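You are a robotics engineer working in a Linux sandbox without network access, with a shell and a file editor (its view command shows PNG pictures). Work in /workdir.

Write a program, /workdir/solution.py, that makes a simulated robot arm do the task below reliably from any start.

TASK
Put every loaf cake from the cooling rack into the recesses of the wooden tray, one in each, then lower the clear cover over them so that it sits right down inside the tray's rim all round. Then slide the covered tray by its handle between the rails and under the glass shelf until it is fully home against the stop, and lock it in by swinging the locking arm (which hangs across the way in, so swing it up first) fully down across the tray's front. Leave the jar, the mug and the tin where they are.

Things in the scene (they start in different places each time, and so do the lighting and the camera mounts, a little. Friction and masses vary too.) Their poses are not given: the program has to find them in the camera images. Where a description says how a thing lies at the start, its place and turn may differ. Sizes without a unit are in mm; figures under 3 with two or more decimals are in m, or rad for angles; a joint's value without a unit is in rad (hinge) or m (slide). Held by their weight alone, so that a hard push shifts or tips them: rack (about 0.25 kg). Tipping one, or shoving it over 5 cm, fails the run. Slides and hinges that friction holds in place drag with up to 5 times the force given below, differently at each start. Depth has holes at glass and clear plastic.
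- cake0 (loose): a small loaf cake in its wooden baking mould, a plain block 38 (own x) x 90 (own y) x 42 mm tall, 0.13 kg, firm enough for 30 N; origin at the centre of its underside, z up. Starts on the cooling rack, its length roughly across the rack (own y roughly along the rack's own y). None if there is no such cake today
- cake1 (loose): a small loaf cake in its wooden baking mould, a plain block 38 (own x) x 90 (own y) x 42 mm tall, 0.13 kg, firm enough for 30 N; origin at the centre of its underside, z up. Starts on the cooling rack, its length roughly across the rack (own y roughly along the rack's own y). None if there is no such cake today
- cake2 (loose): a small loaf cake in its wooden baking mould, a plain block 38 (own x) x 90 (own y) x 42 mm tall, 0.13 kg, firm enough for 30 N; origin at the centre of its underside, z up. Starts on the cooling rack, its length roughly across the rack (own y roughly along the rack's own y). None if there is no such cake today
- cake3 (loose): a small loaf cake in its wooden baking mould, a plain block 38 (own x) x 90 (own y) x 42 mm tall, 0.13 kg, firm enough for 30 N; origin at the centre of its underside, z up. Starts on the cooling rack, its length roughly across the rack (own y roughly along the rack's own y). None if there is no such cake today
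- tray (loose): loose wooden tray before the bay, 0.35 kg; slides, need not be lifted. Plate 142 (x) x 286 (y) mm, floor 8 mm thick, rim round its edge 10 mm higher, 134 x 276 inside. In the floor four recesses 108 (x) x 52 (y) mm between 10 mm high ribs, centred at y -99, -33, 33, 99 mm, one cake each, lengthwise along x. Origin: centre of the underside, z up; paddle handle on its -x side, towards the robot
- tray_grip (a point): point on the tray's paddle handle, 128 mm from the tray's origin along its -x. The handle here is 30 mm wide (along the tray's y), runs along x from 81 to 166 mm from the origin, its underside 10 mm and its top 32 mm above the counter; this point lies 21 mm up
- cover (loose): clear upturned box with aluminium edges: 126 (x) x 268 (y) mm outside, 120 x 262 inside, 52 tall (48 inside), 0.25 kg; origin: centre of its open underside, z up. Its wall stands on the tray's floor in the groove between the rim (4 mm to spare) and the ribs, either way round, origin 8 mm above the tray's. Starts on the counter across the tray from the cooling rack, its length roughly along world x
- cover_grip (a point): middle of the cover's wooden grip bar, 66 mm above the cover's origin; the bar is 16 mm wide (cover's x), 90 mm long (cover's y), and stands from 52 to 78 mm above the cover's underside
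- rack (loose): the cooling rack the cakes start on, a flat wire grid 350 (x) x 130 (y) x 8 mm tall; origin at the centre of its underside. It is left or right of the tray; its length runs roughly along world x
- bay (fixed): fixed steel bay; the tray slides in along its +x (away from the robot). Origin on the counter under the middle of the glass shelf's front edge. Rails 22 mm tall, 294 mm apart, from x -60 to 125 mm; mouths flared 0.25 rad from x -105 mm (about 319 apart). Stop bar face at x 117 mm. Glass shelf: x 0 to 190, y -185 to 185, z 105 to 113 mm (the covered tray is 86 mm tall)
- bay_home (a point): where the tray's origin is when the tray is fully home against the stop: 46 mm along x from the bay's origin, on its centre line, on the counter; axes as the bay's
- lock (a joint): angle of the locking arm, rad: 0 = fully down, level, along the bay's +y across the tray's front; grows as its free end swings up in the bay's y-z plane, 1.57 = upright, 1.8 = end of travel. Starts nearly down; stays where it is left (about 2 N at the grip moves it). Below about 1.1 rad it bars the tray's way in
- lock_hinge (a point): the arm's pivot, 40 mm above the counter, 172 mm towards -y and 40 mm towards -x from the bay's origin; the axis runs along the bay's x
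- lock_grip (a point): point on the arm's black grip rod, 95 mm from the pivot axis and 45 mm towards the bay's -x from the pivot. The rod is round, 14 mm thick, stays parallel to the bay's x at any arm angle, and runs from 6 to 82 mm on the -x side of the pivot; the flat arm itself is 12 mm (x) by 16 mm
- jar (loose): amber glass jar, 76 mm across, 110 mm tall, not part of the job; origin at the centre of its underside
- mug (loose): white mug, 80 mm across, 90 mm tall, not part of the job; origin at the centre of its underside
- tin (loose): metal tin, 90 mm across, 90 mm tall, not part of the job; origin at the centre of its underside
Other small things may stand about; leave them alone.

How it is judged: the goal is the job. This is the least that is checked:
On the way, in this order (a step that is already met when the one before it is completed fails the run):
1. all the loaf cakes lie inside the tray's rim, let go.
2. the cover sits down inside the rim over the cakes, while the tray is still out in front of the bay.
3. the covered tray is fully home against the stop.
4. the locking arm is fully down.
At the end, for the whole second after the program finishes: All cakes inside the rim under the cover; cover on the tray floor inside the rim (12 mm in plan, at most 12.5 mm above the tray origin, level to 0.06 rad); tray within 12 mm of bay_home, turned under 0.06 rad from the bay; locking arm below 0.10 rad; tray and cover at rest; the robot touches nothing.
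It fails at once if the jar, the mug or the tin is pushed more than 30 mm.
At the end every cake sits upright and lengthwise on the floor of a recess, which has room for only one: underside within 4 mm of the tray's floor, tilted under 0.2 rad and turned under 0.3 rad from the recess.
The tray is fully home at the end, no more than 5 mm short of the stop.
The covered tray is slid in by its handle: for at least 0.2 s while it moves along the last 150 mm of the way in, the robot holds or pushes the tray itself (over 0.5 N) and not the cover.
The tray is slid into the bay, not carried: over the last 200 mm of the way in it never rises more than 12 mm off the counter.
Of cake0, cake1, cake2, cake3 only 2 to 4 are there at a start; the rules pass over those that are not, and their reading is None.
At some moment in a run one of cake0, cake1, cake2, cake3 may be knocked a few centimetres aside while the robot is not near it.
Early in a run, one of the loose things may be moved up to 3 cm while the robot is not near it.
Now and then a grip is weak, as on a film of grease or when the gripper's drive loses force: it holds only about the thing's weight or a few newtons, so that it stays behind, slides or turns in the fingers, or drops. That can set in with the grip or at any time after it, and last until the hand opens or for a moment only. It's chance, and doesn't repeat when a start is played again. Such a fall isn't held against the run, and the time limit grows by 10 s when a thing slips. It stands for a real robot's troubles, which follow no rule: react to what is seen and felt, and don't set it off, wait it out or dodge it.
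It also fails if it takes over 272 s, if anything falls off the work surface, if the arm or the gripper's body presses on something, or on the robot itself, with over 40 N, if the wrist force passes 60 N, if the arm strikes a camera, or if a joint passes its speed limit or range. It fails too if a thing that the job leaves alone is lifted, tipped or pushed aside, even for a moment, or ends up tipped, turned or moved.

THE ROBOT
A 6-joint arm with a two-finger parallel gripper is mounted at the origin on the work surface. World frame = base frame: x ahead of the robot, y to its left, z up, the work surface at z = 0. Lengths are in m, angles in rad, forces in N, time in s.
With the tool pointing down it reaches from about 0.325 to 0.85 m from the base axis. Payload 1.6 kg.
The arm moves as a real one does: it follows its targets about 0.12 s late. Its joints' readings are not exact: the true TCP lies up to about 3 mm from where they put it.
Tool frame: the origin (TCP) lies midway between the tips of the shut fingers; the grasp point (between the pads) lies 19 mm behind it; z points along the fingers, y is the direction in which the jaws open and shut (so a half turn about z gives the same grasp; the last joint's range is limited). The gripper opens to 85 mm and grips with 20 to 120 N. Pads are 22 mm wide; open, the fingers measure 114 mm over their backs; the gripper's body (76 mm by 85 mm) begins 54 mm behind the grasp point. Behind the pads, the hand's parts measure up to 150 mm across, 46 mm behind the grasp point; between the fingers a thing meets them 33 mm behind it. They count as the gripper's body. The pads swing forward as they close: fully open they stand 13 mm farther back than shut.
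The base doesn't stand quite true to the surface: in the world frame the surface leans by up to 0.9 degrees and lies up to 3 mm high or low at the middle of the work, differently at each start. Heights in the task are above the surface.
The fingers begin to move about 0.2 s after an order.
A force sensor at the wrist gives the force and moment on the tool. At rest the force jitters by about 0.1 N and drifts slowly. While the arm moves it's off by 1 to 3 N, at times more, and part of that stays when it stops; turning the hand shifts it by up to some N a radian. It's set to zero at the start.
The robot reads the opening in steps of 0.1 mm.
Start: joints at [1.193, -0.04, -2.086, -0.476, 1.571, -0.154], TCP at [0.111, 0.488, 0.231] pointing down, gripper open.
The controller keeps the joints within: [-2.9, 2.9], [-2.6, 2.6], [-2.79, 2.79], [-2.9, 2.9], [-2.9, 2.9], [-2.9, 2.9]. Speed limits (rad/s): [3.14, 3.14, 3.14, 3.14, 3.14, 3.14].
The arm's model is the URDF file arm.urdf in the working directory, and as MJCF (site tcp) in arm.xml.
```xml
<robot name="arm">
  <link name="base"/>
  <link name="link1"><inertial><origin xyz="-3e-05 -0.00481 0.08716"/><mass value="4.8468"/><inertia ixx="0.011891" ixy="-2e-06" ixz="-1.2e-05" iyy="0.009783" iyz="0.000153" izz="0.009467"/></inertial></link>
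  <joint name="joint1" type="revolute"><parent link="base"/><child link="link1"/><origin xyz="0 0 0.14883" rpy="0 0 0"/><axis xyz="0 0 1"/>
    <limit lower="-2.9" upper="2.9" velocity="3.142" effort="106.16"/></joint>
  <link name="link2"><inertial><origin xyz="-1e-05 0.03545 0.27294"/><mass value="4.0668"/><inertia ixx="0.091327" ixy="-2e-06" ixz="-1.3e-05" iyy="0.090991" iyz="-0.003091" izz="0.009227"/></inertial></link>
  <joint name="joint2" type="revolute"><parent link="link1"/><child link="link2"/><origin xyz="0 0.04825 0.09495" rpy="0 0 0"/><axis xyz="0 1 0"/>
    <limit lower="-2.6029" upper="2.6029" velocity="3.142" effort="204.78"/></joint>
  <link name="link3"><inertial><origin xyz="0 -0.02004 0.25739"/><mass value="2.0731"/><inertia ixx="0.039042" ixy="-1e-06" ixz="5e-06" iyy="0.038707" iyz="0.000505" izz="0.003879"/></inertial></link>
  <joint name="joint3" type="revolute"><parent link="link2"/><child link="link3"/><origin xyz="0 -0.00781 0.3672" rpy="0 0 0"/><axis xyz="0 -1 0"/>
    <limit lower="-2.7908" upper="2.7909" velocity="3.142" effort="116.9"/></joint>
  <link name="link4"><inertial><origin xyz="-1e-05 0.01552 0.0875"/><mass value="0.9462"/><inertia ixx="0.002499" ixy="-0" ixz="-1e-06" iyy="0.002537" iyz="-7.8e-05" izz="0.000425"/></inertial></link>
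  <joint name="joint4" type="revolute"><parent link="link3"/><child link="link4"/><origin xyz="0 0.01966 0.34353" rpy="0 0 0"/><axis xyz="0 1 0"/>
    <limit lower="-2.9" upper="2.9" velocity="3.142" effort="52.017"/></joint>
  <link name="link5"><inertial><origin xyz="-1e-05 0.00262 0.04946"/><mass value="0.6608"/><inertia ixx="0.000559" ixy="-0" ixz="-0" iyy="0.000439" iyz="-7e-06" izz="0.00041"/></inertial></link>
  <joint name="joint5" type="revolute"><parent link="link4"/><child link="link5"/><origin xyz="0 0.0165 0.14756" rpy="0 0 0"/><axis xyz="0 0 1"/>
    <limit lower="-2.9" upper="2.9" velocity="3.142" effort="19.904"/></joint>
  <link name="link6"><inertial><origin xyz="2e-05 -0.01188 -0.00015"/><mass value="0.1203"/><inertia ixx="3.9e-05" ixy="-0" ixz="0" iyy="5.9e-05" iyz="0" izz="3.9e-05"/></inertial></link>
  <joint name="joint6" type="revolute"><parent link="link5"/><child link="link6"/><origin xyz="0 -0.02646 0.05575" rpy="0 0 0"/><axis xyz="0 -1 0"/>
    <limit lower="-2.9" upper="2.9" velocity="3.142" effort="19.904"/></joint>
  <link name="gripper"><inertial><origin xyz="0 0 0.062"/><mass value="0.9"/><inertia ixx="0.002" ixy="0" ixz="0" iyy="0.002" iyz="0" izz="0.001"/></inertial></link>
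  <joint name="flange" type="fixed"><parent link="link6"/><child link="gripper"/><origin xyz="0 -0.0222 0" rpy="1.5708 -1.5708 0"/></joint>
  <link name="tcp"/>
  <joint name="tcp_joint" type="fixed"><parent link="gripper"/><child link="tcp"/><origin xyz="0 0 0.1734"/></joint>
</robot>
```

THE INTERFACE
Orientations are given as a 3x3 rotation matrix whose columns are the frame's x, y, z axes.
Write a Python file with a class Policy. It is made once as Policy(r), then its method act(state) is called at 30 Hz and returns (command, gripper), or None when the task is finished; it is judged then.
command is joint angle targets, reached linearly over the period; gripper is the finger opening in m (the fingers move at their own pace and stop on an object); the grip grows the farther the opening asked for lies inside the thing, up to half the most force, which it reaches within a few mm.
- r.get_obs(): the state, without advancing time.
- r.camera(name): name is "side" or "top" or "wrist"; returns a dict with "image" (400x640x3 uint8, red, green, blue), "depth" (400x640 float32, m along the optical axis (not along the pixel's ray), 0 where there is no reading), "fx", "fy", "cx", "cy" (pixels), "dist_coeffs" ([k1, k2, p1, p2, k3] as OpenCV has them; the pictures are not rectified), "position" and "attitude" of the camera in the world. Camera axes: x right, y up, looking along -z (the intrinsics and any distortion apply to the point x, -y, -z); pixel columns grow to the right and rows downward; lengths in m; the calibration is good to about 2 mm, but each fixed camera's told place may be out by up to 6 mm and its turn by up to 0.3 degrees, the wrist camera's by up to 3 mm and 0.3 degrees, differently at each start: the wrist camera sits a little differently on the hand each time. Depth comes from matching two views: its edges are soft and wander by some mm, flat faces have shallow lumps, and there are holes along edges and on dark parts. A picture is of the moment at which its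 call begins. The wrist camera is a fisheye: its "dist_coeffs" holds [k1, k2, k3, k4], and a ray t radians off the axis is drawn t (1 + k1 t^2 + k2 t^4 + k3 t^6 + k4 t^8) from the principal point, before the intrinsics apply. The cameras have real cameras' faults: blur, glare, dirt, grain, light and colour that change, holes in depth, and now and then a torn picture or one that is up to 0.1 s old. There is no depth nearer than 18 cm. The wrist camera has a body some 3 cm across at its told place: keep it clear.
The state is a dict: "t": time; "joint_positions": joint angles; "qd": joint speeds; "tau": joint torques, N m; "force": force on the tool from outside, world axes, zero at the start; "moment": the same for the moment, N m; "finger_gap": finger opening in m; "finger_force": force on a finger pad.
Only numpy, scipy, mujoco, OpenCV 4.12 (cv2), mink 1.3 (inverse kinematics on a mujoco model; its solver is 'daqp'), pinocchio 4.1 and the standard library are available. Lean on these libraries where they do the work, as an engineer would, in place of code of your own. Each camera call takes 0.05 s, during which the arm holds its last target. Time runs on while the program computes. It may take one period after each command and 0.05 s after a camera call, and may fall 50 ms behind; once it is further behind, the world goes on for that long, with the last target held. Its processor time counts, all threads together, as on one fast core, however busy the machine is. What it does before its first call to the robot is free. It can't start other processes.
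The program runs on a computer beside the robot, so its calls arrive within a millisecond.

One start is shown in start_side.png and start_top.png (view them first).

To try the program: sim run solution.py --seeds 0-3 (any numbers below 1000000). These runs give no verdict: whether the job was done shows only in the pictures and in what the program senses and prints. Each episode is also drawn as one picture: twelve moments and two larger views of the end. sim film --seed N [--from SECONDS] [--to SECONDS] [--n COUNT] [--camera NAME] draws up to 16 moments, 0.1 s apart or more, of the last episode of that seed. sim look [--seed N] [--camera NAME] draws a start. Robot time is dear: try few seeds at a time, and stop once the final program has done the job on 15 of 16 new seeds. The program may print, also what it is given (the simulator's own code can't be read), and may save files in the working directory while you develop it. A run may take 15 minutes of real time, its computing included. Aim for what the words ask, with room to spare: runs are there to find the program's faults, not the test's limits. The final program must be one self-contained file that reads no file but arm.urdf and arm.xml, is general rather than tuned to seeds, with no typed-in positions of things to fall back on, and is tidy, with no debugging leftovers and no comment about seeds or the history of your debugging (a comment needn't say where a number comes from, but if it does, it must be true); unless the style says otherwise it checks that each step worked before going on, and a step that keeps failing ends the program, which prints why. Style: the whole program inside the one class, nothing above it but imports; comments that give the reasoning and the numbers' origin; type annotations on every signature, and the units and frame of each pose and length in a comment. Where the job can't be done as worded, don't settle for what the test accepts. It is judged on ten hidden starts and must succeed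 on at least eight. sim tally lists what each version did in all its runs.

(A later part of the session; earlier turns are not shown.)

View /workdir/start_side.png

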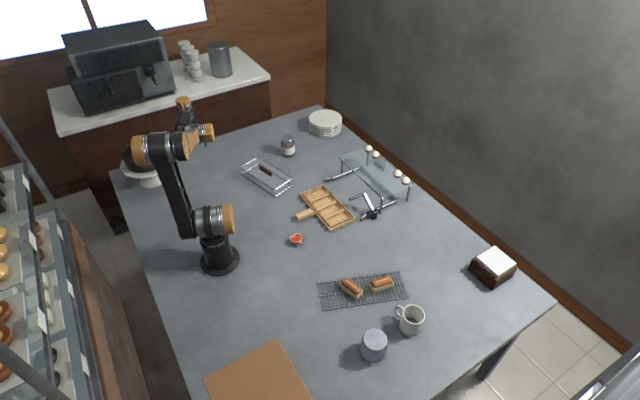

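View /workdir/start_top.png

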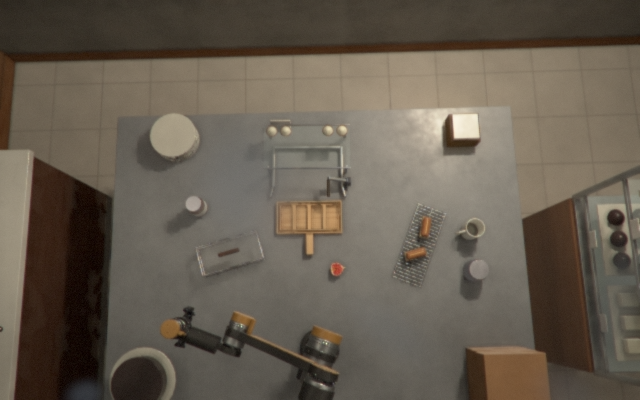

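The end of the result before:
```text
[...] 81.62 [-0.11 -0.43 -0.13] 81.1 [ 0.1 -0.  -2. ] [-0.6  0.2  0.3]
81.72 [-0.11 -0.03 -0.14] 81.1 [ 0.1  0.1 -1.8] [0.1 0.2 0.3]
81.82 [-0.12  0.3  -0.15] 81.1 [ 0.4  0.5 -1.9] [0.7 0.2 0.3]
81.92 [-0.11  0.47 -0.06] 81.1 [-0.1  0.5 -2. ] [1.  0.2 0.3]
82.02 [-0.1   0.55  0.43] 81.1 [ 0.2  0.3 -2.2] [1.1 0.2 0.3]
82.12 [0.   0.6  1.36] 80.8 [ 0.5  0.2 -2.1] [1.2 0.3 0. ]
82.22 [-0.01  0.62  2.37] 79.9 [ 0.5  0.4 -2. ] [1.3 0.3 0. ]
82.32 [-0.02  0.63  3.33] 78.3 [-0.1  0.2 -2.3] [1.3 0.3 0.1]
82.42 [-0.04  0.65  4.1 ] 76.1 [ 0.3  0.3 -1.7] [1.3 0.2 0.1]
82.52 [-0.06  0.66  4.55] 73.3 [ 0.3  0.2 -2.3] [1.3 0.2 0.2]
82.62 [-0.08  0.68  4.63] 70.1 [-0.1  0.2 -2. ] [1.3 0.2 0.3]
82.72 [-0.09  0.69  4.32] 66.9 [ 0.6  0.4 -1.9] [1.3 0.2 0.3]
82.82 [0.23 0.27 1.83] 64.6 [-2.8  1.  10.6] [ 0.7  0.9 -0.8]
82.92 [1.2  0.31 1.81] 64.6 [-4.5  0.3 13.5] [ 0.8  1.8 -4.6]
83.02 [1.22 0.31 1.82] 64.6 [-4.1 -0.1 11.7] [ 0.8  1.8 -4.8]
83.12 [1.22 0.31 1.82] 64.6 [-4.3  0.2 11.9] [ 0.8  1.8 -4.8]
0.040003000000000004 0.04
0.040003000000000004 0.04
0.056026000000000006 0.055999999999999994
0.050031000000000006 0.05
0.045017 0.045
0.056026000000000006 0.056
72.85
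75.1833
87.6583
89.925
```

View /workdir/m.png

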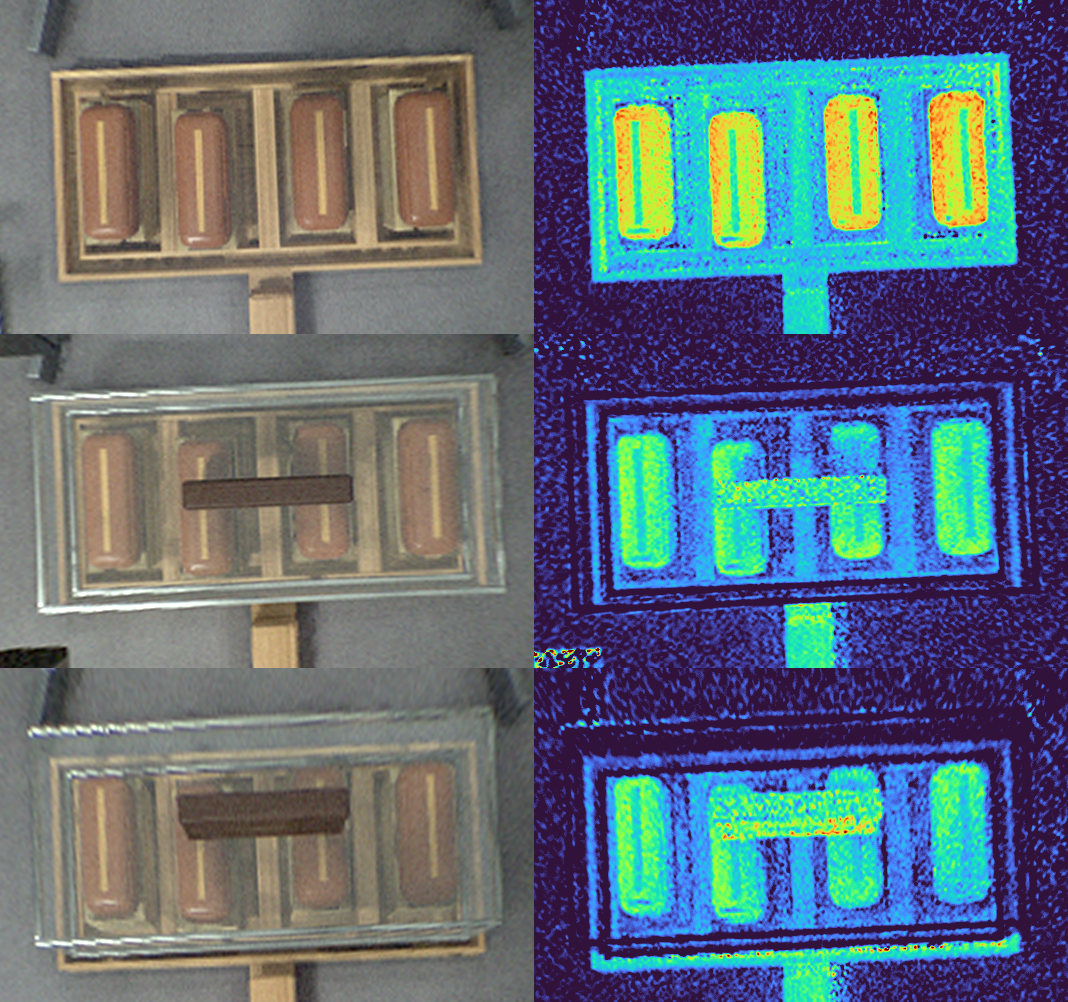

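```bash
cd /workdir; cat > dev/ed.py <<'E'
s=open('/workdir/solution.py').read()
def rep(a,b,n=1):
    global s
    assert s.count(a)==n,(s.count(a),a); s=s.replace(a,b)
def fn(name,text):
    "replace a whole method"
    global s
    import re
    a=s.index(f'    def {name}(')
    m=re.search(r'\n\n    (def |@|# ---)',s[a:]); b=a+m.start()+1 if m else len(s)
    s=s[:a]+text.strip('\n')+'\n'+s[b:]
def save(): open('/workdir/solution.py','w').write(s)
E
cat > dev/e1.py <<'E'
from ed import *
rep('''        plane: np.ndarray  # the counter in the world frame as this picture has it: z = a x + b y + c (m)
''','''        plane: np.ndarray  # the counter in the world frame as this picture has it: z = a x + b y + c (m)
        sight: np.ndarray  # per pixel, with depth or not: the direction it looks in, counter frame
        redness: np.ndarray  # per pixel: its share of red less its share of green
''')
rep('''        colour = cv2.blur(shot["image"], (3, 3))[seen] + 1.0
        colour /= np.median(colour[np.abs(points[:, 2]) < 0.002][::20], axis=0)
        return self.View(points, colour / colour.sum(axis=1, keepdims=True), solid, eye_seen, plane)
''','''        colour = cv2.blur(shot["image"], (3, 3)) + 1.0
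        colour /= np.median(colour[seen][np.abs(points[:, 2]) < 0.002][::20], axis=0)
        colour /= colour.sum(axis=-1, keepdims=True)
        return self.View(points, colour[seen], solid, eye_seen, plane, sight, colour[..., 0] - colour[..., 1])
''')
rep('''        points = (self.rays[seen] * shot["depth"][seen, None]) @ np.array(shot["attitude"]).T + eye
''','''        sight = self.rays @ np.array(shot["attitude"]).T
        points = sight[seen] * shot["depth"][seen, None] + eye
''')
rep('''        points = (points - eye) @ self.turn(level).as_matrix() + eye_seen
''','''        sight = sight @ self.turn(level).as_matrix()
        points = sight[seen] * shot["depth"][seen, None] + eye_seen
''')
rep('''        return self.View(*[np.concatenate(part) for part in zip(*parts)], views[-1].eye, views[-1].plane)''',
'''        points, colour, solid = [np.concatenate(part) for part in zip(*parts)]
        return replace(views[-1], points=points, colour=colour, solid=solid)''')
rep("from dataclasses import dataclass","from dataclasses import dataclass, replace")
fn('fill_and_cover','''
    def fill_and_cover(self) -> Steps:
        """Loads and covers the tray. If the cover will not sit, or a cake looks amiss under it, it comes off again."""
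        parking = None  # pose where the cover stood before it was first moved
        doubted = False  # colour is the weaker witness, so it may have the cover taken off only once
        for _ in range(self.TRIES):
            filled = yield from self.load_cakes()
            yield from self.look_at_cover()
            parking = self.cover * [1, 1, 0, 1, 0, 0] if parking is None else parking
            yield from self.carry_cover(self.compose(self.tray, [0, 0, self.FLOOR, 0, 0, 0]))
            view = yield from self.look_at_cover()
            if not self.cover_is_seated():
                self.say("the cover is not seated")
            elif not doubted and not self.crusts_show(view, filled):
                self.say("a cake looks out of place under the cover")
                doubted = True
            else:
                self.say("the cover is seated")
                return
            for _ in range(self.TRIES):
                if not self.cover_is_over_tray():
                    break
                yield from self.carry_cover(parking)
                yield from self.look_at_cover()
        raise self.GiveUp("the cover would not sit down inside the rim")
''')
rep('''lying properly in a recess."""''','''in a recess; returns those recesses."""''')
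rep('''cakes lie in recesses")
                    return
''','''cakes lie in recesses")
                    return list(seated)
''')
rep('''with the hand turned as it will be for the grip."""''','''with the hand turned as for the grip; returns the View."""''')
rep('''attempt == self.TRIES - 1:
                    return
''','''attempt == self.TRIES - 1:
                    return view
''')
fn('cover_grasp','''
    def cover_grasp(self) -> Array:
        """The hand's pose on the middle of the bar, fingertips 5 mm above the lid, the way round that is handier."""
        grasps = [self.nearest_turn(self.compose(self.cover, [0, 0, 0.057, side * np.pi / 2, 0, 0]))
                  for side in (-1, 1)]
        return self.handiest(grasps)

    def handiest(self, poses: list[Array]) -> Array:
        """Of some hand poses, the one that needs the least turning and leaves the last joint 0.5 rad to spare."""
        costs = [abs(pose[3] - self.hand[3]) + 10 * (abs(pose[3] - self.bearing(pose)) > 2.4) for pose in poses]
        return poses[int(np.argmin(costs))]
''')
rep('''        targets = [self.nearest_turn(self.compose(self.compose(goal, [0, 0, 0, flip, 0, 0]), grasp))
                   for flip in (0, np.pi)]
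        target = targets[int(np.argmin([abs(target[3] - self.hand[3]) for target in targets]))]
''','''        target = self.handiest([self.nearest_turn(self.compose(self.compose(goal, [0, 0, 0, flip, 0, 0]), grasp))
                                for flip in (0, np.pi)])
''')
rep('''    def cover_is_over_tray(self)''','''    def crusts_show(self, view: View, recesses: list[int]) -> bool:
        """Whether, through the seated cover, a whole crust's width shows in each of these recesses.

        A cake may be knocked over while the cover is fetched, and there is no depth through the lid. A crust is
        about twice as red as the ribs; a cake on its side shows only 14 mm of it, too little for both strips tried.
        """
        down = view.sight[..., 2] < -0.5
        spots = view.eye + view.sight[down] * ((0.047 - view.eye[2]) / view.sight[down][:, 2:])  # at crust height
        along = self.tray[3] + (self.cover[3] - self.tray[3] + np.pi / 2) % np.pi - np.pi / 2
        x, y, _ = self.local([*self.cover[:3], along, 0, 0], spots).T
        clear = (np.abs(x) > 0.018) & (np.abs(x) < 0.036) & (np.abs(y) < 0.13)  # of the bar, and of the cakes' ends
        y, redness = y[clear], view.redness[down][clear]

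        def strip(middle: float) -> float:
            return float(np.median(redness[np.abs(y - middle) < 0.003]))
        rib = strip(0.0)
        return all(max(min(strip(self.RECESSES[number] + shift + side) for side in (-0.011, 0.011))
                       for shift in np.linspace(-0.01, 0.01, 11)) > 1.25 * rib for number in recesses)

    def cover_is_over_tray(self)''')
# slide
rep('''            tray, cover = self.find_tray(view, self.tray, covered=True), self.find_cover(view, self.cover)
''','''            tray = self.find_tray(view, self.tray, covered=True)
''')
rep("0.056, 0.030, firm=True)","0.056, 0.030, 60.0)")
rep("0.045, 0.016, firm=True)","0.045, 0.016, 60.0)")
rep("0.040, 0.014, firm=False)","0.040, 0.014, 35.0)")
rep('''        held = yield from self.take(self.compose(cake.pose, grasp), opening, cake.size[1], firm=False)
''','''        # 20 N is two thirds of what a cake bears. One that is not plainly upright may be wider across the jaws.
        doubt = 0.001 if cake.crust[2] > 0 and abs(cake.pose[5]) < 0.06 else 0.005  # m
        held = yield from self.take(self.compose(cake.pose, grasp), opening, cake.size[1], 20.0, doubt)
''')
fn('push_to_stop','''
    def push_to_stop(self, goal: float) -> Steps:
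        """Pushes along the bay's x until something stops the hand, due at bay x `goal` (m); true if so felt.

        The arm is stiff, some 15 N to the mm, and late, so it is the low speed that keeps a jam's force small.
        """
        axes = self.turn(self.bay)
        drag, speed = 8.0, 0.0  # N, m/s
        while (left := goal - self.relative(self.bay, self.hand)[0]) > -0.012 and not self.emptied():
            force = axes.inv().apply(self.force() - self.unloaded)
            if -force[0] > drag + (7.0 if left < 0.012 else 14.0):
                yield from self.ease_off(axes.apply([-1, 0, 0]))
                return True
            if left > 0.015:
                drag += 0.05 * (min(-force[0], 12.0) - drag)  # the sliding friction, averaged over about 0.7 s
            speed = min(speed + 0.003, 0.04, 0.005 + 1.5 * max(left - 0.006, 0))
            step = np.array([speed, *self.give_way(force[1:])]) * self.PERIOD
            yield self.order(self.hand + [*axes.apply(step), 0, 0, 0])
        return False
''')
fn('ease_off','''
    def ease_off(self, direction: Array) -> Steps:
        """Backs away along `direction` until under 5 N push the hand that way, so it won't jump as it lets go."""
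        for _ in range(30):
            if (self.force() - self.unloaded) @ direction < 5.0:
                return
            yield self.order(self.hand + [*(0.0001 * direction), 0, 0, 0])
''')
rep('''past the 3 N that the sensor is off in motion."""
        return np.clip(0.0008 * (force - np.clip(force, -3.0, 3.0)), -0.015, 0.015)''','''past the 2 N that the sensor is off in motion."""
        return np.clip(0.0004 * (force - np.clip(force, -2.0, 2.0)), -0.012, 0.012)''')
rep('''            if (yield from self.take(self.rod_grasp(self.lock), ''','''            # Turning between the pads, the rod creeps some 7 mm along them: towards the tips as it is raised.
            if (yield from self.take(self.rod_grasp(0.022 if goal else 0.014), ''')
rep('''it is driven a little past its end of travel, so that the end itself stops it.
                yield from self.follow_arc(goal if goal else -0.06)''','''it is driven on past its end of travel, so that the end itself stops it.
                yield from self.follow_arc(goal if goal else -0.16)''')
fn('rod_grasp','''
    def rod_grasp(self, depth: float) -> Array:
        """The hand's pose that has the middle of the lock's rod between the pads, `depth` (m) up from their tips."""
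        rod = self.HINGE + [-0.048, 0.095 * np.cos(self.lock), 0.095 * np.sin(self.lock)]
        return self.compose(self.bay, [rod[0], rod[1], rod[2] - depth, 0, 0, 0])
''')
fn('follow_arc','''
    def follow_arc(self, goal: float) -> Steps:
        """Leads the gripped rod round to the angle `goal`, yielding across its way, until it is there or held up."""
        axes = self.turn(self.bay)
        angle, sense, rate, drag = self.lock, np.sign(goal - self.lock), 0.0, 14.0  # rad, sign, rad/s, N
        while (left := sense * (goal - angle)) > 0 and not self.emptied():
            tangent = max(angle, 0.0)  # what lies past the end of travel is only the rod's creep, straight down
            onward = sense * axes.apply([0, -np.sin(tangent), np.cos(tangent)])
            force = self.force() - self.unloaded
            resistance, ending = -force @ onward, sense < 0 and angle < 0.10
            if resistance > drag + (8.0 if ending else 18.0):
                yield from self.ease_off(-onward)
                return
            if not ending:
                drag += 0.08 * (min(resistance, 20.0) - drag)  # the friction, averaged over about 0.4 s
            rate = min(rate + 0.02, 0.42, 0.08 + 2.0 * (max(angle - 0.10, 0) if sense < 0 else left))
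            angle += sense * rate * self.PERIOD
            step = (0.095 * rate * onward + self.give_way(force + resistance * onward)) * self.PERIOD
            yield self.order(self.hand + [*step, 0, 0, 0])
        yield from self.wait(0.2)
''')
rep("speed=0.06, until=self.pressed(7.0)","speed=0.042, until=self.pressed(7.0)")
fn('take','''
    def take(self, pose: Array, opening: float, width: float, grip: float, doubt: float = 0.0) -> Steps:
        """Comes to `pose` with the fingers at `opening` (m) and grips there as `close_on` does; true if it holds."""
        self.opening = opening
        if (yield from self.approach(pose)):
            yield from self.wait(0.2)
            self.unloaded = self.force()
            yield from self.close_on(width, grip, doubt)
            if abs(self.state["finger_gap"] - width) < 0.006 and not self.emptied():
                return True
            self.say(f"the fingers closed to {1000 * self.state['finger_gap']:.1f} mm, not to {1000 * width:.0f}")
        else:
            self.say("the fingers met something on the way down")
        yield from self.let_go(opening)
        return False
''')
fn('close_on','''
    def close_on(self, width: float, grip: float, doubt: float) -> Steps:
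        """Closes the fingers with the force `grip` (N) on a thing `width` thick, or up to `doubt` more (m).

        As measured, the pads press with 45 N for each mm by which the order lies inside the gap that is read, and
        the thing gives a further 0.02 mm per N. Over the doubtful stretch the order leads the gap by only that
        much, so the force cannot overshoot wherever the thing is met.
        """
        lead = grip / 45000  # m
        self.opening = width + doubt - (0.0 if doubt else lead + grip * 2e-5)
        yield from self.wait(0.3)
        yield from self.fingers_at_rest()
        still = 0  # periods since the fingers last moved
        while doubt and still < 11 and self.opening > width - 0.006:
            order = self.state["finger_gap"] - lead
            still = 0 if order < self.opening - 1e-5 else still + 1
            self.opening = min(self.opening, order)
            yield from self.wait(self.PERIOD)
''')
rep('''self.opening + 0.0006 and''','''self.opening + 0.00025 and''')
fn('set_down','''
    def set_down(self, pose: Array, exact: bool = False) -> Steps:
        """Lowers the load, due to touch with the hand at `pose`, until the wrist feels it stand on something."""
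        above = pose + [0, 0, 0.015, 0, 0, 0]  # m; just over the tray's rim and ribs
        if (yield from self.move(above, speed=0.05, until=self.pressed(6.0))):
            yield from (self.settle() if exact else self.wait(0.15))
            hanging, felt = self.force()[2], 0
            while felt < 2 and self.hand[2] > pose[2] - 0.008:  # felt twice running: the sensor has blips
                yield self.order(self.hand - [0, 0, 0.011 * self.PERIOD, 0, 0, 0])
                felt = felt + 1 if self.force()[2] - hanging > 4.0 else 0
            yield self.order(self.hand + [0, 0, 0.001, 0, 0, 0])  # takes back what the arm is behind by
        yield from self.ease_off(np.array([0, 0, 1.0]))
''')
fn('settle','''
    def settle(self) -> Steps:
        """Trims away the joints' standing error, which is worth about 1 mm at the TCP."""
        yield from self.wait(0.4)
        self.trim += self.joints - self.state["joint_positions"]
        yield from self.wait(0.3)
''')
rep('''        joints = self.solve(pose, self.joints, 14)
''','''        start = np.array([self.bearing(pose), *self.joints[1:5], self.bearing(pose) - pose[3]])
        joints = self.solve(pose, np.clip(start, *(0.95 * self.model.jnt_range.T)), 12)
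''')
rep('''        self.opening = 0.085  # m, the last order to the fingers
''','''        self.opening = 0.085  # m, the last order to the fingers
        self.unloaded = np.zeros(3)  # N, world frame: the wrist's reading just before the last grip
''')
save()
E
cd dev; python e1.py; cd ..; cat >> dev/wrap.txt <<'E'
    def crusts_show(s, view, recesses):
        r = super().crusts_show(view, recesses); s.dbg('crusts', r); return r
E
for s in 2 4 5; do dev/go.sh $s > data/o_$s.txt 2>&1 & done; wait; cat data/o_{2,4,5}.txt
```

```text
seed 2: stopped at 98.12 s: the program stopped with an error, or used up its computing time (98.12 s, 6.87 s of it while the program computed)
  peaks (forces smoothed over 0.04 s; joint_speed as a share of its limit): {'wrist_N': 22.05, 'joint_speed': 0.61}
  printed:
       4.8     . tray [ 0.5501  0.0286  0.     -0.1383  0.      0.    ]
       4.8     . cover [ 0.5113  0.3974 -0.0002  0.0228 -0.0013 -0.    ]
       4.8     .   cake [ 0.3969 -0.3044  0.0499  3.1196  0.0042 -0.0173] [0. 0. 1.] None 
       4.8     .   cake [ 0.5461 -0.2933  0.0497  1.4816  0.0016 -0.0162] [0. 0. 1.] None 
       4.8     .   cake [ 0.6312 -0.2998  0.0498  1.6041  0.0133 -0.002 ] [0. 0. 1.] None 
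       4.8 s  survey: 3 cakes, 3 of them not in a recess
       8.3     . tray [ 0.5526  0.0311  0.     -0.1394  0.      0.    ]
      12.2     . tray [ 0.5518  0.0277  0.     -0.1401  0.      0.    ]
      12.2     . calib [ 0.0018 -0.0002  0.    ] [ 0.      0.     -0.0022  0.     -0.0043  0.0088]
      14.3     . bay [ 0.7487  0.0119  0.     -0.0746  0.      0.    ] 0.15
      17.2     . grip 0.013189000000000001 29.9 0.0125
      23.6     . bay [ 0.7485  0.0116  0.     -0.0746  0.      0.    ] 1.526
      23.6 s  the lock stands at 1.53 rad
      25.0     .   cake [ 0.401  -0.3013  0.0501  3.129  -0.0131  0.0082] [0. 0. 1.] None 
      25.0     .   cake [ 0.5488 -0.2907  0.0497  1.4834 -0.0013 -0.0295] [0. 0. 1.] None 
      25.0     .   cake [ 0.635  -0.2968  0.0497  1.6001  0.0023  0.0063] [0. 0. 1.] None 
      30.1     . grip 0.037932 20.2 0.0375
      33.2     . tray [ 0.5537  0.0322  0.     -0.1398  0.      0.    ]
      37.3     . down [0.5876 0.0718 0.7103] [1.2 0.3 4.5]
      39.3     . tray [ 0.5537  0.0323  0.     -0.1404  0.      0.    ]
      39.3     .   cake [ 0.5686  0.1329  0.0488  3.0027 -0.0011  0.1531] [ 0.  0. -1.] None 
      40.4     .   cake [ 0.568   0.1291  0.0498  2.9964 -0.0033 -0.012 ] [0. 0. 1.] 3 [0.0006 0.0979 0.0498 3.1368]
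      42.3     .   cake [ 0.6344 -0.2967  0.0498  1.5993 -0.003  -0.0236] [0. 0. 1.] None 
      47.4     . grip 0.037823 20.6 0.0374
      51.1     . tray [ 0.5538  0.0322  0.     -0.1408  0.      0.    ]
      55.9     . down [ 0.5688 -0.0327  0.534 ] [1.3 0.  4.8]
      57.7     . tray [ 0.5539  0.0323  0.     -0.1397  0.      0.    ]
      57.7     .   cake [ 0.5585  0.0642  0.0498  2.9978 -0.0018 -0.0049] [0. 0. 1.] 2 [0.0002 0.0321 0.0498 3.1375]
      57.7     .   cake [0.5686 0.1329 0.0488 2.9965 0.0023 0.144 ] [ 0.  0. -1.] None 
      58.8     .   cake [ 0.5585  0.0646  0.0498  3.0002 -0.0044  0.0015] [0. 0. 1.] 2 [0.0001 0.0326 0.0498 3.1398]
      58.8     .   cake [0.5677 0.1297 0.0498 2.9981 0.0009 0.0036] [0. 0. 1.] 3 [0.0002 0.0984 0.0498 3.1378]
      60.9     .   cake [ 0.4005 -0.3017  0.0498  3.1124 -0.0034  0.0065] [0. 0. 1.] None 
      65.5     . grip 0.037714000000000004 20.3 0.0373
      68.7     . tray [ 0.5528  0.034   0.     -0.1351  0.      0.    ]
      72.6     . down [ 0.5081 -0.3631  0.3271] [1.7 0.3 4.3]
      74.5     . tray [ 0.5527  0.0339  0.     -0.1359  0.      0.    ]
      74.5     .   cake [ 0.5482  0.0011  0.0498  3.0038 -0.0029 -0.0015] [0. 0. 1.] 1 [ 0.     -0.0331  0.0498  3.1398]
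      74.5     .   cake [ 0.5494  0.0748  0.0499  2.9926 -0.0025 -0.0103] [0. 0. 1.] 2 [-0.0089  0.0401  0.0499  3.1286]
      74.5     .   cake [0.5674 0.1337 0.049  3.0011 0.0019 0.1169] [ 0.  0. -1.] None 
      75.7     .   cake [0.5473 0.002  0.0498 3.0119 0.0057 0.0208] [0. 0. 1.] 1 [-0.001  -0.0323  0.0498 -3.1354]
      75.7     .   cake [ 0.5487  0.0746  0.0498  3.0079 -0.0013 -0.04  ] [0. 0. 1.] 2 [-0.0095  0.0398  0.0498 -3.1394]
      75.7     .   cake [ 0.5667  0.1304  0.0497  3.0054 -0.0016 -0.014 ] [0. 0. 1.] 3 [0.0008 0.0976 0.0497 3.1413]
      76.7     . tray [ 0.5527  0.0339  0.     -0.1349  0.      0.    ]
      76.7     .   cake [ 0.5481  0.0013  0.0498  3.0123 -0.0017  0.0087] [0. 0. 1.] 1 [-0.0001 -0.0329  0.0498 -3.1359]
      76.7     .   cake [0.549  0.0749 0.0499 2.9978 0.0009 0.0002] [0. 0. 1.] 2 [-0.0091  0.0401  0.0499  3.1327]
      76.7     .   cake [ 0.5672  0.1331  0.0489  3.0031 -0.0006  0.0914] [ 0.  0. -1.] None 
      77.9     .   cake [ 0.5477  0.0014  0.0498  3.0182 -0.003  -0.0048] [0. 0. 1.] 1 [-0.0006 -0.0329  0.0498 -3.1301]
      77.9     .   cake [ 0.5485  0.0739  0.0498  3.0039  0.0018 -0.0659] [0. 0. 1.] 2 [-0.0095  0.0391  0.0498  3.1388]
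      77.9     .   cake [ 0.5667  0.1301  0.0498  3.0027 -0.0014 -0.017 ] [0. 0. 1.] 3 [0.001  0.0972 0.0498 3.1376]
      78.9     . tray [ 0.5527  0.0339  0.     -0.1356  0.      0.    ]
      78.9     .   cake [0.5477 0.0012 0.0499 3.0093 0.0003 0.    ] [0. 0. 1.] 1 [-0.0006 -0.0331  0.0499 -3.1383]
      78.9     .   cake [ 0.549   0.0747  0.0499  3.002   0.0019 -0.0078] [0. 0. 1.] 2 [-0.0092  0.0399  0.0499  3.1376]
      78.9     .   cake [0.5672 0.135  0.0488 2.9954 0.0026 0.1874] [ 0.  0. -1.] None 
      80.1     .   cake [ 0.548   0.0018  0.0498  3.0081 -0.0016  0.0126] [0. 0. 1.] 1 [-0.0003 -0.0324  0.0498 -3.1395]
      80.1     .   cake [ 0.5486  0.0738  0.0498  3.0114  0.0018 -0.075 ] [0. 0. 1.] 2 [-0.0095  0.039   0.0498 -3.1362]
      80.1     .   cake [ 0.5665  0.1306  0.0497  2.9961  0.0007 -0.0093] [0. 0. 1.] 3 [0.0006 0.0976 0.0497 3.1317]
      81.2     . tray [ 0.5527  0.0339  0.     -0.135   0.      0.    ]
      81.2     .   cake [ 0.5481  0.0014  0.0498  3.0136 -0.0011  0.0131] [0. 0. 1.] 1 [-0.0002 -0.0329  0.0498 -3.1346]
      81.2     .   cake [ 0.5492  0.0742  0.0498  2.9906 -0.0043 -0.0284] [0. 0. 1.] 2 [-0.0089  0.0394  0.0498  3.1255]
      81.2     .   cake [ 0.5676  0.1339  0.0488  3.0054 -0.0059  0.1341] [ 0.  0. -1.] None 
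      82.3     .   cake [ 0.5478  0.0015  0.0498  3.0108 -0.0022  0.0033] [0. 0. 1.] 1 [-0.0005 -0.0327  0.0498 -3.1374]
      82.3     .   cake [ 0.5486  0.0744  0.0498  3.0097  0.0048 -0.0481] [0. 0. 1.] 2 [-0.0095  0.0396  0.0498 -3.1386]
      82.3     .   cake [ 0.5662  0.1307  0.0497  3.0072  0.0022 -0.0134] [0. 0. 1.] 3 [ 0.0004  0.0977  0.0497 -3.141 ]
      83.4     . tray [ 0.5527  0.0339  0.     -0.1349  0.      0.    ]
      83.4     .   cake [ 0.5482  0.0015  0.0498  3.0127 -0.0028  0.0198] [0. 0. 1.] 1 [-0.     -0.0327  0.0498 -3.1356]
      83.4     .   cake [ 0.5491  0.0747  0.0498  2.9957 -0.0014 -0.0102] [0. 0. 1.] 2 [-0.009   0.04    0.0498  3.1306]
      83.4     .   cake [ 0.5673  0.1334  0.0488  3.0039 -0.0029  0.0996] [ 0.  0. -1.] None 
      84.6     .   cake [0.5477 0.0017 0.0498 3.0124 0.0005 0.0088] [0. 0. 1.] 1 [-0.0006 -0.0326  0.0498 -3.1359]
      84.6     .   cake [ 0.5487  0.0741  0.0498  3.0083 -0.0016 -0.06  ] [0. 0. 1.] 2 [-0.0094  0.0393  0.0498 -3.14  ]
      84.6     .   cake [0.5664 0.1308 0.0498 2.9985 0.0033 0.0018] [0. 0. 1.] 3 [0.0006 0.0979 0.0498 3.1334]
      85.6     . tray [ 0.5527  0.0339  0.     -0.1351  0.      0.    ]
      85.6     .   cake [ 0.548   0.0009  0.0498  3.01    0.0027 -0.0099] [0. 0. 1.] 1 [-0.0002 -0.0334  0.0498 -3.1381]
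      85.6     .   cake [ 0.5493  0.0746  0.0499  3.0006 -0.001  -0.0069] [0. 0. 1.] 2 [-0.0089  0.0399  0.0499  3.1357]
      85.6     .   cake [ 0.5676  0.1336  0.0489  2.9979 -0.002   0.1131] [ 0.  0. -1.] None 
      86.8     .   cake [ 0.5478  0.0016  0.0498  3.0151 -0.0016  0.0012] [0. 0. 1.] 1 [-0.0005 -0.0326  0.0498 -3.133 ]
      86.8     .   cake [ 0.549   0.0743  0.0497  3.0087 -0.0022 -0.0497] [0. 0. 1.] 2 [-0.0091  0.0396  0.0497 -3.1394]
      86.8     .   cake [0.5663 0.131  0.0498 3.0098 0.0068 0.011 ] [0. 0. 1.] 3 [ 0.0004  0.098   0.0498 -3.1383]
      87.8     . tray [ 0.5527  0.0339  0.     -0.1359  0.      0.    ]
      87.8     .   cake [ 0.548   0.0014  0.0499  3.0121 -0.0009  0.0161] [0. 0. 1.] 1 [-0.0003 -0.0328  0.0499 -3.1352]
      87.8     .   cake [ 0.5493  0.0746  0.0498  2.9947  0.0005 -0.0049] [0. 0. 1.] 2 [-0.0089  0.0399  0.0498  3.1306]
      87.8     .   cake [ 0.5676  0.1344  0.0487  3.0052 -0.0102  0.1688] [ 0.  0. -1.] None 
      89.0     .   cake [ 0.5478  0.0014  0.0499  3.0127  0.0003 -0.0056] [0. 0. 1.] 1 [-0.0004 -0.0328  0.0499 -3.1346]
      89.0     .   cake [ 0.5488  0.0741  0.0499  3.0051 -0.0049 -0.0629] [0. 0. 1.] 2 [-0.0093  0.0394  0.0499  3.141 ]
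      89.0     .   cake [0.5664 0.1309 0.0498 2.9999 0.0018 0.0044] [0. 0. 1.] 3 [0.0005 0.098  0.0498 3.1358]
      90.1     . tray [ 0.5527  0.0339  0.     -0.1346  0.      0.    ]
      90.1     .   cake [ 0.5479  0.0015  0.0498  3.0112 -0.0002  0.0188] [0. 0. 1.] 1 [-0.0003 -0.0327  0.0498 -3.1373]
      90.1     .   cake [ 0.5493  0.0744  0.0498  3.0061  0.0006 -0.0173] [0. 0. 1.] 2 [-0.0088  0.0397  0.0498  3.1407]
      90.1     .   cake [0.567  0.1334 0.0489 2.999  0.0051 0.0976] [ 0.  0. -1.] None 
      91.2     .   cake [ 0.5478  0.002   0.0498  3.0129 -0.0003  0.0183]Traceback (most recent call last):
      File "/workdir/dev/d_2.py", line 1261, in act
        _pk.dump(dict(shots=s._shots, log=np.array(s._log)), open(f'/workdir/data/run_{TAG}.pkl', 'wb'))
        ~~~~~~~~^^^^^^^^^^^^^^^^^^^^^^^^^^^^^^^^^^^^^^^^^^^^^^^^^^^^^^^^^^^^^^^^^^^^^^^^^^^^^^^^^^^^^^^^
    OSError: [Errno 27] File too large
     [0. 0. 1.] 1 [-0.0005 -0.0322  0.0498 -3.1357]
      91.2     .   cake [ 0.5485  0.0739  0.0498  3.0065  0.0024 -0.0703] [0. 0. 1.] 2 [-0.0095  0.0391  0.0498  3.1412]
      91.2     .   cake [ 0.5665  0.1302  0.0498  2.996  -0.0006 -0.0222] [0. 0. 1.] 3 [0.0008 0.0973 0.0498 3.1307]
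      92.3     . tray [ 0.5527  0.0339  0.     -0.1355  0.      0.    ]
      92.3     .   cake [ 0.5479  0.0016  0.0498  3.0105 -0.003   0.0222] [0. 0. 1.] 1 [-0.0003 -0.0327  0.0498 -3.1372]
      92.3     .   cake [ 0.5494  0.0746  0.0498  2.9937 -0.0011 -0.0129] [0. 0. 1.] 2 [-0.0088  0.0398  0.0498  3.1292]
      92.3     .   cake [ 0.5677  0.1349  0.0487  3.0045 -0.0006  0.1944] [ 0.  0. -1.] None 
      93.5     .   cake [ 0.5478  0.0015  0.0498  3.0132 -0.0005 -0.003 ] [0. 0. 1.] 1 [-0.0005 -0.0328  0.0498 -3.1344]
      93.5     .   cake [ 0.5486  0.0739  0.0497  3.0092 -0.0001 -0.0684] [0. 0. 1.] 2 [-0.0094  0.0391  0.0497 -3.1384]
      93.5     .   cake [ 0.5668  0.1302  0.0497  2.9982  0.0013 -0.0204] [0. 0. 1.] 3 [0.0009 0.0973 0.0497 3.1337]
      94.6     . tray [ 0.5527  0.034   0.     -0.1353  0.      0.    ]
      94.6     .   cake [ 0.5481  0.0015  0.0499  3.0094 -0.001   0.0213] [0. 0. 1.] 1 [-0.0001 -0.0328  0.0499 -3.1385]
      94.6     .   cake [ 0.5488  0.0745  0.0499  2.999   0.0015 -0.0115] [0. 0. 1.] 2 [-0.0094  0.0396  0.0499  3.1343]
      94.6     .   cake [0.5673 0.1352 0.0487 3.0061 0.0006 0.202 ] [ 0.  0. -1.] None 
      95.8     .   cake [ 0.5476  0.0017  0.0498  3.0137 -0.0005  0.0092] [0. 0. 1.] 1 [-0.0007 -0.0326  0.0498 -3.1342]
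      95.8     .   cake [ 0.5485  0.0744  0.0498  3.0123  0.0017 -0.0509] [0. 0. 1.] 2 [-0.0096  0.0394  0.0498 -3.1356]
      95.8     .   cake [ 0.5668  0.1306  0.0498  3.0053 -0.0018  0.0014] [0. 0. 1.] 3 [0.0009 0.0977 0.0498 3.1406]
      96.8     . tray [ 0.5527  0.0339  0.     -0.1357  0.      0.    ]
      96.8     .   cake [ 0.548   0.0013  0.0499  3.012  -0.0011  0.0084] [0. 0. 1.] 1 [-0.0002 -0.033   0.0499 -3.1355]
      96.8     .   cake [ 0.5491  0.0746  0.0499  2.9959  0.0002 -0.0133] [0. 0. 1.] 2 [-0.009   0.0398  0.0499  3.1316]
      96.8     .   cake [0.5676 0.134  0.0488 3.0107 0.0005 0.1343] [ 0.  0. -1.] None 
      98.1     .   cake [0.5479 0.0017 0.0498 3.0181 0.0002 0.0089] [0. 0. 1.] 1 [-0.0003 -0.0326  0.0498 -3.1294]
      98.1     .   cake [ 0.5489  0.0737  0.0498  3.0084 -0.0063 -0.0713] [0. 0. 1.] 2 [-0.0091  0.0389  0.0498 -3.1391]
      98.1     .   cake [ 0.5664  0.1307  0.0498  3.0028  0.0007 -0.0025] [0. 0. 1.] 3 [0.0005 0.0977 0.0498 3.1385]
      98.1 s  giving up: only 2 of 3 cakes could be put into recesses
seed 2 drawn, picture: /workdir/pics/film_6_2.png
1 run
seed 4: ran (107.43 s, 3.0 s of it while the program computed)
  peaks (forces smoothed over 0.04 s; joint_speed as a share of its limit): {'wrist_N': 23.49, 'joint_speed': 0.62}
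  printed:
       4.8     . tray [ 0.5409  0.1104  0.     -0.1219  0.      0.    ]
       4.8     . cover [ 0.5032 -0.3367 -0.0001  2.7714  0.0012  0.0014]
       4.8     .   cake [ 0.387   0.3446  0.0499  2.7519  0.0015 -0.0086] [0. 0. 1.] None 
       4.8     .   cake [ 0.566   0.3808  0.0496  0.4647 -0.0015  0.0177] [0. 0. 1.] None 
       4.8 s  survey: 2 cakes, 2 of them not in a recess
       8.4     . tray [ 0.5392  0.1084  0.     -0.1201  0.      0.    ]
      12.3     . tray [ 0.5386  0.1106  0.     -0.1208  0.      0.    ]
      12.3     . calib [-0.0011 -0.0005  0.    ] [ 0.      0.      0.0052  0.      0.0069 -0.0039]
      14.4     . bay [ 0.732   0.0963  0.     -0.0743  0.      0.    ] 0.575
      17.2     . grip 0.013189000000000001 30.8 0.0125
      22.6     . bay [ 0.7319  0.0965  0.     -0.0714  0.      0.    ] 1.559
      22.6 s  the lock stands at 1.56 rad
      24.0     .   cake [ 0.5624  0.3789  0.0498  0.4583  0.0003 -0.0083] [0. 0. 1.] None 
      28.5     . grip 0.037714000000000004 21.1 0.0373
      31.3     . tray [ 0.5373  0.1084  0.     -0.1199  0.      0.    ]
      35.4     . down [ 0.545  -0.0196 -0.5808] [0.9 0.8 4.5]
      37.4     . tray [ 0.5372  0.1082  0.     -0.1192  0.      0.    ]
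      37.4     .   cake [ 0.5255  0.0103  0.0498  3.0329  0.0042 -0.0087] [0. 0. 1.] 0 [ 0.     -0.0986  0.0498 -3.1311]
      38.8     .   cake [ 0.3838  0.3421  0.0499  2.7417  0.0007 -0.025 ] [0. 0. 1.] None 
      44.0     . grip 0.037932 20.3 0.0375
      46.4     . tray [ 0.5373  0.1084  0.     -0.1202  0.      0.    ]
      50.3     . down [ 0.6042  0.1201 -0.1677] [0.4 0.3 5.1]
      52.2     . tray [ 0.5371  0.1083  0.     -0.1202  0.      0.    ]
      52.2     .   cake [ 0.5257  0.0103  0.0498  3.0348 -0.0017 -0.0113] [0. 0. 1.] 0 [ 0.0004 -0.0987  0.0498 -3.1282]
      52.2     .   cake [0.5334 0.0759 0.0499 3.0196 0.0021 0.0243] [0. 0. 1.] 1 [ 0.0002 -0.0326  0.0499  3.1398]
      52.2 s  all 2 cakes lie in recesses
      55.0     . cover [ 0.4981 -0.339   0.      2.772  -0.0001 -0.0002]
      58.0     . grip 0.014824 58.9 0.0135
      67.3     . down [0.7822 0.0706 0.4076] [2.6 0.1 4.4]
      69.2     . cover [ 0.5367  0.1075  0.008   3.023  -0.0002 -0.0003]
      69.2     . crusts True
      69.2 s  the cover is seated
      71.6     . tray [ 0.5372  0.1082  0.     -0.1204  0.      0.    ]
      74.7     . grip 0.028885 59.2 0.0275
      87.6     . tray [ 0.7791  0.0923  0.     -0.0746  0.      0.    ]
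      87.6 s  the tray is -1 mm short of home
      90.6     . grip 0.028885 59.4 0.0275
      93.8     . tray [ 0.7792  0.0924  0.     -0.0757  0.      0.    ]
      93.8 s  the tray is home, seen -1.5 mm from the stop
      94.8     . bay [ 0.7317  0.0968  0.     -0.0733  0.      0.    ] 1.564
      97.6     . grip 0.013080000000000001 27.6 0.0125
     106.0     . bay [ 0.7318  0.0966  0.     -0.0724  0.      0.    ] -0.003
     106.0 s  the lock stands at -0.00 rad
     106.0 s  done: the tray is loaded, covered, home and locked in
seed 4 drawn, picture: /workdir/pics/film_5_4.png
1 run
seed 5: ran (104.48 s, 3.13 s of it while the program computed)
  peaks (forces smoothed over 0.04 s; joint_speed as a share of its limit): {'wrist_N': 23.94, 'joint_speed': 0.61}
  printed:
       4.9     . tray [ 0.5569  0.0371  0.     -0.1046  0.      0.    ]
       4.9     . cover [ 0.3794  0.3488 -0.0002  0.214  -0.0022 -0.0002]
       4.9     .   cake [ 0.3515 -0.4225  0.0499  0.3043 -0.0004 -0.0286] [0. 0. 1.] None 
       4.9     .   cake [ 0.4404 -0.5029  0.0497  2.9859 -0.0063 -0.0025] [0. 0. 1.] None 
       4.9 s  survey: 2 cakes, 2 of them not in a recess
       8.6     . tray [ 0.5539  0.0361  0.     -0.1069  0.      0.    ]
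      12.4     . tray [ 0.5553  0.0411  0.     -0.1066  0.      0.    ]
      12.4     . calib [-0.0026  0.0004  0.    ] [ 0.      0.     -0.0022  0.     -0.0014  0.0112]
      14.5     . bay [ 0.7599  0.0367  0.     -0.0397  0.      0.    ] 0.162
      17.4     . grip 0.013189000000000001 30.4 0.0125
      23.7     . bay [ 0.7599  0.037   0.     -0.041   0.      0.    ] 1.541
      23.7 s  the lock stands at 1.54 rad
      25.8     .   cake [ 0.3506 -0.4169  0.0499  0.2909 -0.001   0.0064] [0. 0. 1.] None 
      25.8     .   cake [ 0.4396 -0.4968  0.0498  2.9783  0.0027  0.0024] [0. 0. 1.] None 
      31.1     . grip 0.037714000000000004 20.4 0.0373
      35.0     . tray [ 0.5553  0.0421  0.     -0.1063  0.      0.    ]
      39.2     . down [0.7003 0.0866 0.576 ] [ 2.  -0.2  4.9]
      41.1     . tray [ 0.5553  0.0422  0.     -0.1065  0.      0.    ]
      41.1     .   cake [ 0.5658  0.1399  0.0499  3.0301 -0.0005 -0.0021] [0. 0. 1.] 3 [0.0001 0.0983 0.0499 3.1366]
      43.5     .   cake [ 0.4403 -0.4964  0.0498  2.9769 -0.0029 -0.0037] [0. 0. 1.] None 
      48.2     . grip 0.037714000000000004 20.5 0.0373
      52.5     . tray [ 0.5553  0.0422  0.     -0.1055  0.      0.    ]
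      56.5     . down [ 0.5724 -0.0015  0.4491] [ 1.6 -0.6  5. ]
      58.3     . tray [ 0.5552  0.0422  0.     -0.1054  0.      0.    ]
      58.3     .   cake [ 0.5581  0.0745  0.0498  3.0398 -0.0015 -0.0127] [0. 0. 1.] 2 [-0.0005  0.0325  0.0498 -3.138 ]
      58.3     .   cake [ 0.566   0.1396  0.0499  3.0275 -0.0018 -0.0173] [0. 0. 1.] 3 [0.0005 0.098  0.0499 3.1329]
      58.3 s  all 2 cakes lie in recesses
      61.0     . cover [0.378  0.3526 0.     0.2148 0.0003 0.0002]
      63.9     . grip 0.014824 58.5 0.0135
      70.3     . down [ 0.6966 -0.202  -0.7758] [ 2.3 -0.9  4.8]
      72.2     . cover [ 0.555   0.0429  0.008   3.035   0.0004 -0.0006]
      72.2     . crusts True
      72.2 s  the cover is seated
      74.4     . tray [ 0.5553  0.0408  0.     -0.1087  0.      0.    ]
      77.4     . grip 0.028885 59.0 0.0275
      88.9     . tray [ 0.8066  0.035   0.     -0.0424  0.      0.    ]
      88.9 s  the tray is home, seen -0.7 mm from the stop
      89.9     . bay [ 0.7596  0.0369  0.     -0.0403  0.      0.    ] 1.537
      92.6     . grip 0.013080000000000001 27.1 0.0125
     103.1     . bay [ 0.7597  0.0367  0.     -0.04    0.      0.    ] -0.003
     103.1 s  the lock stands at -0.00 rad
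     103.1 s  done: the tray is loaded, covered, home and locked in
seed 5 drawn, picture: /workdir/pics/film_7_5.png
1 run
```

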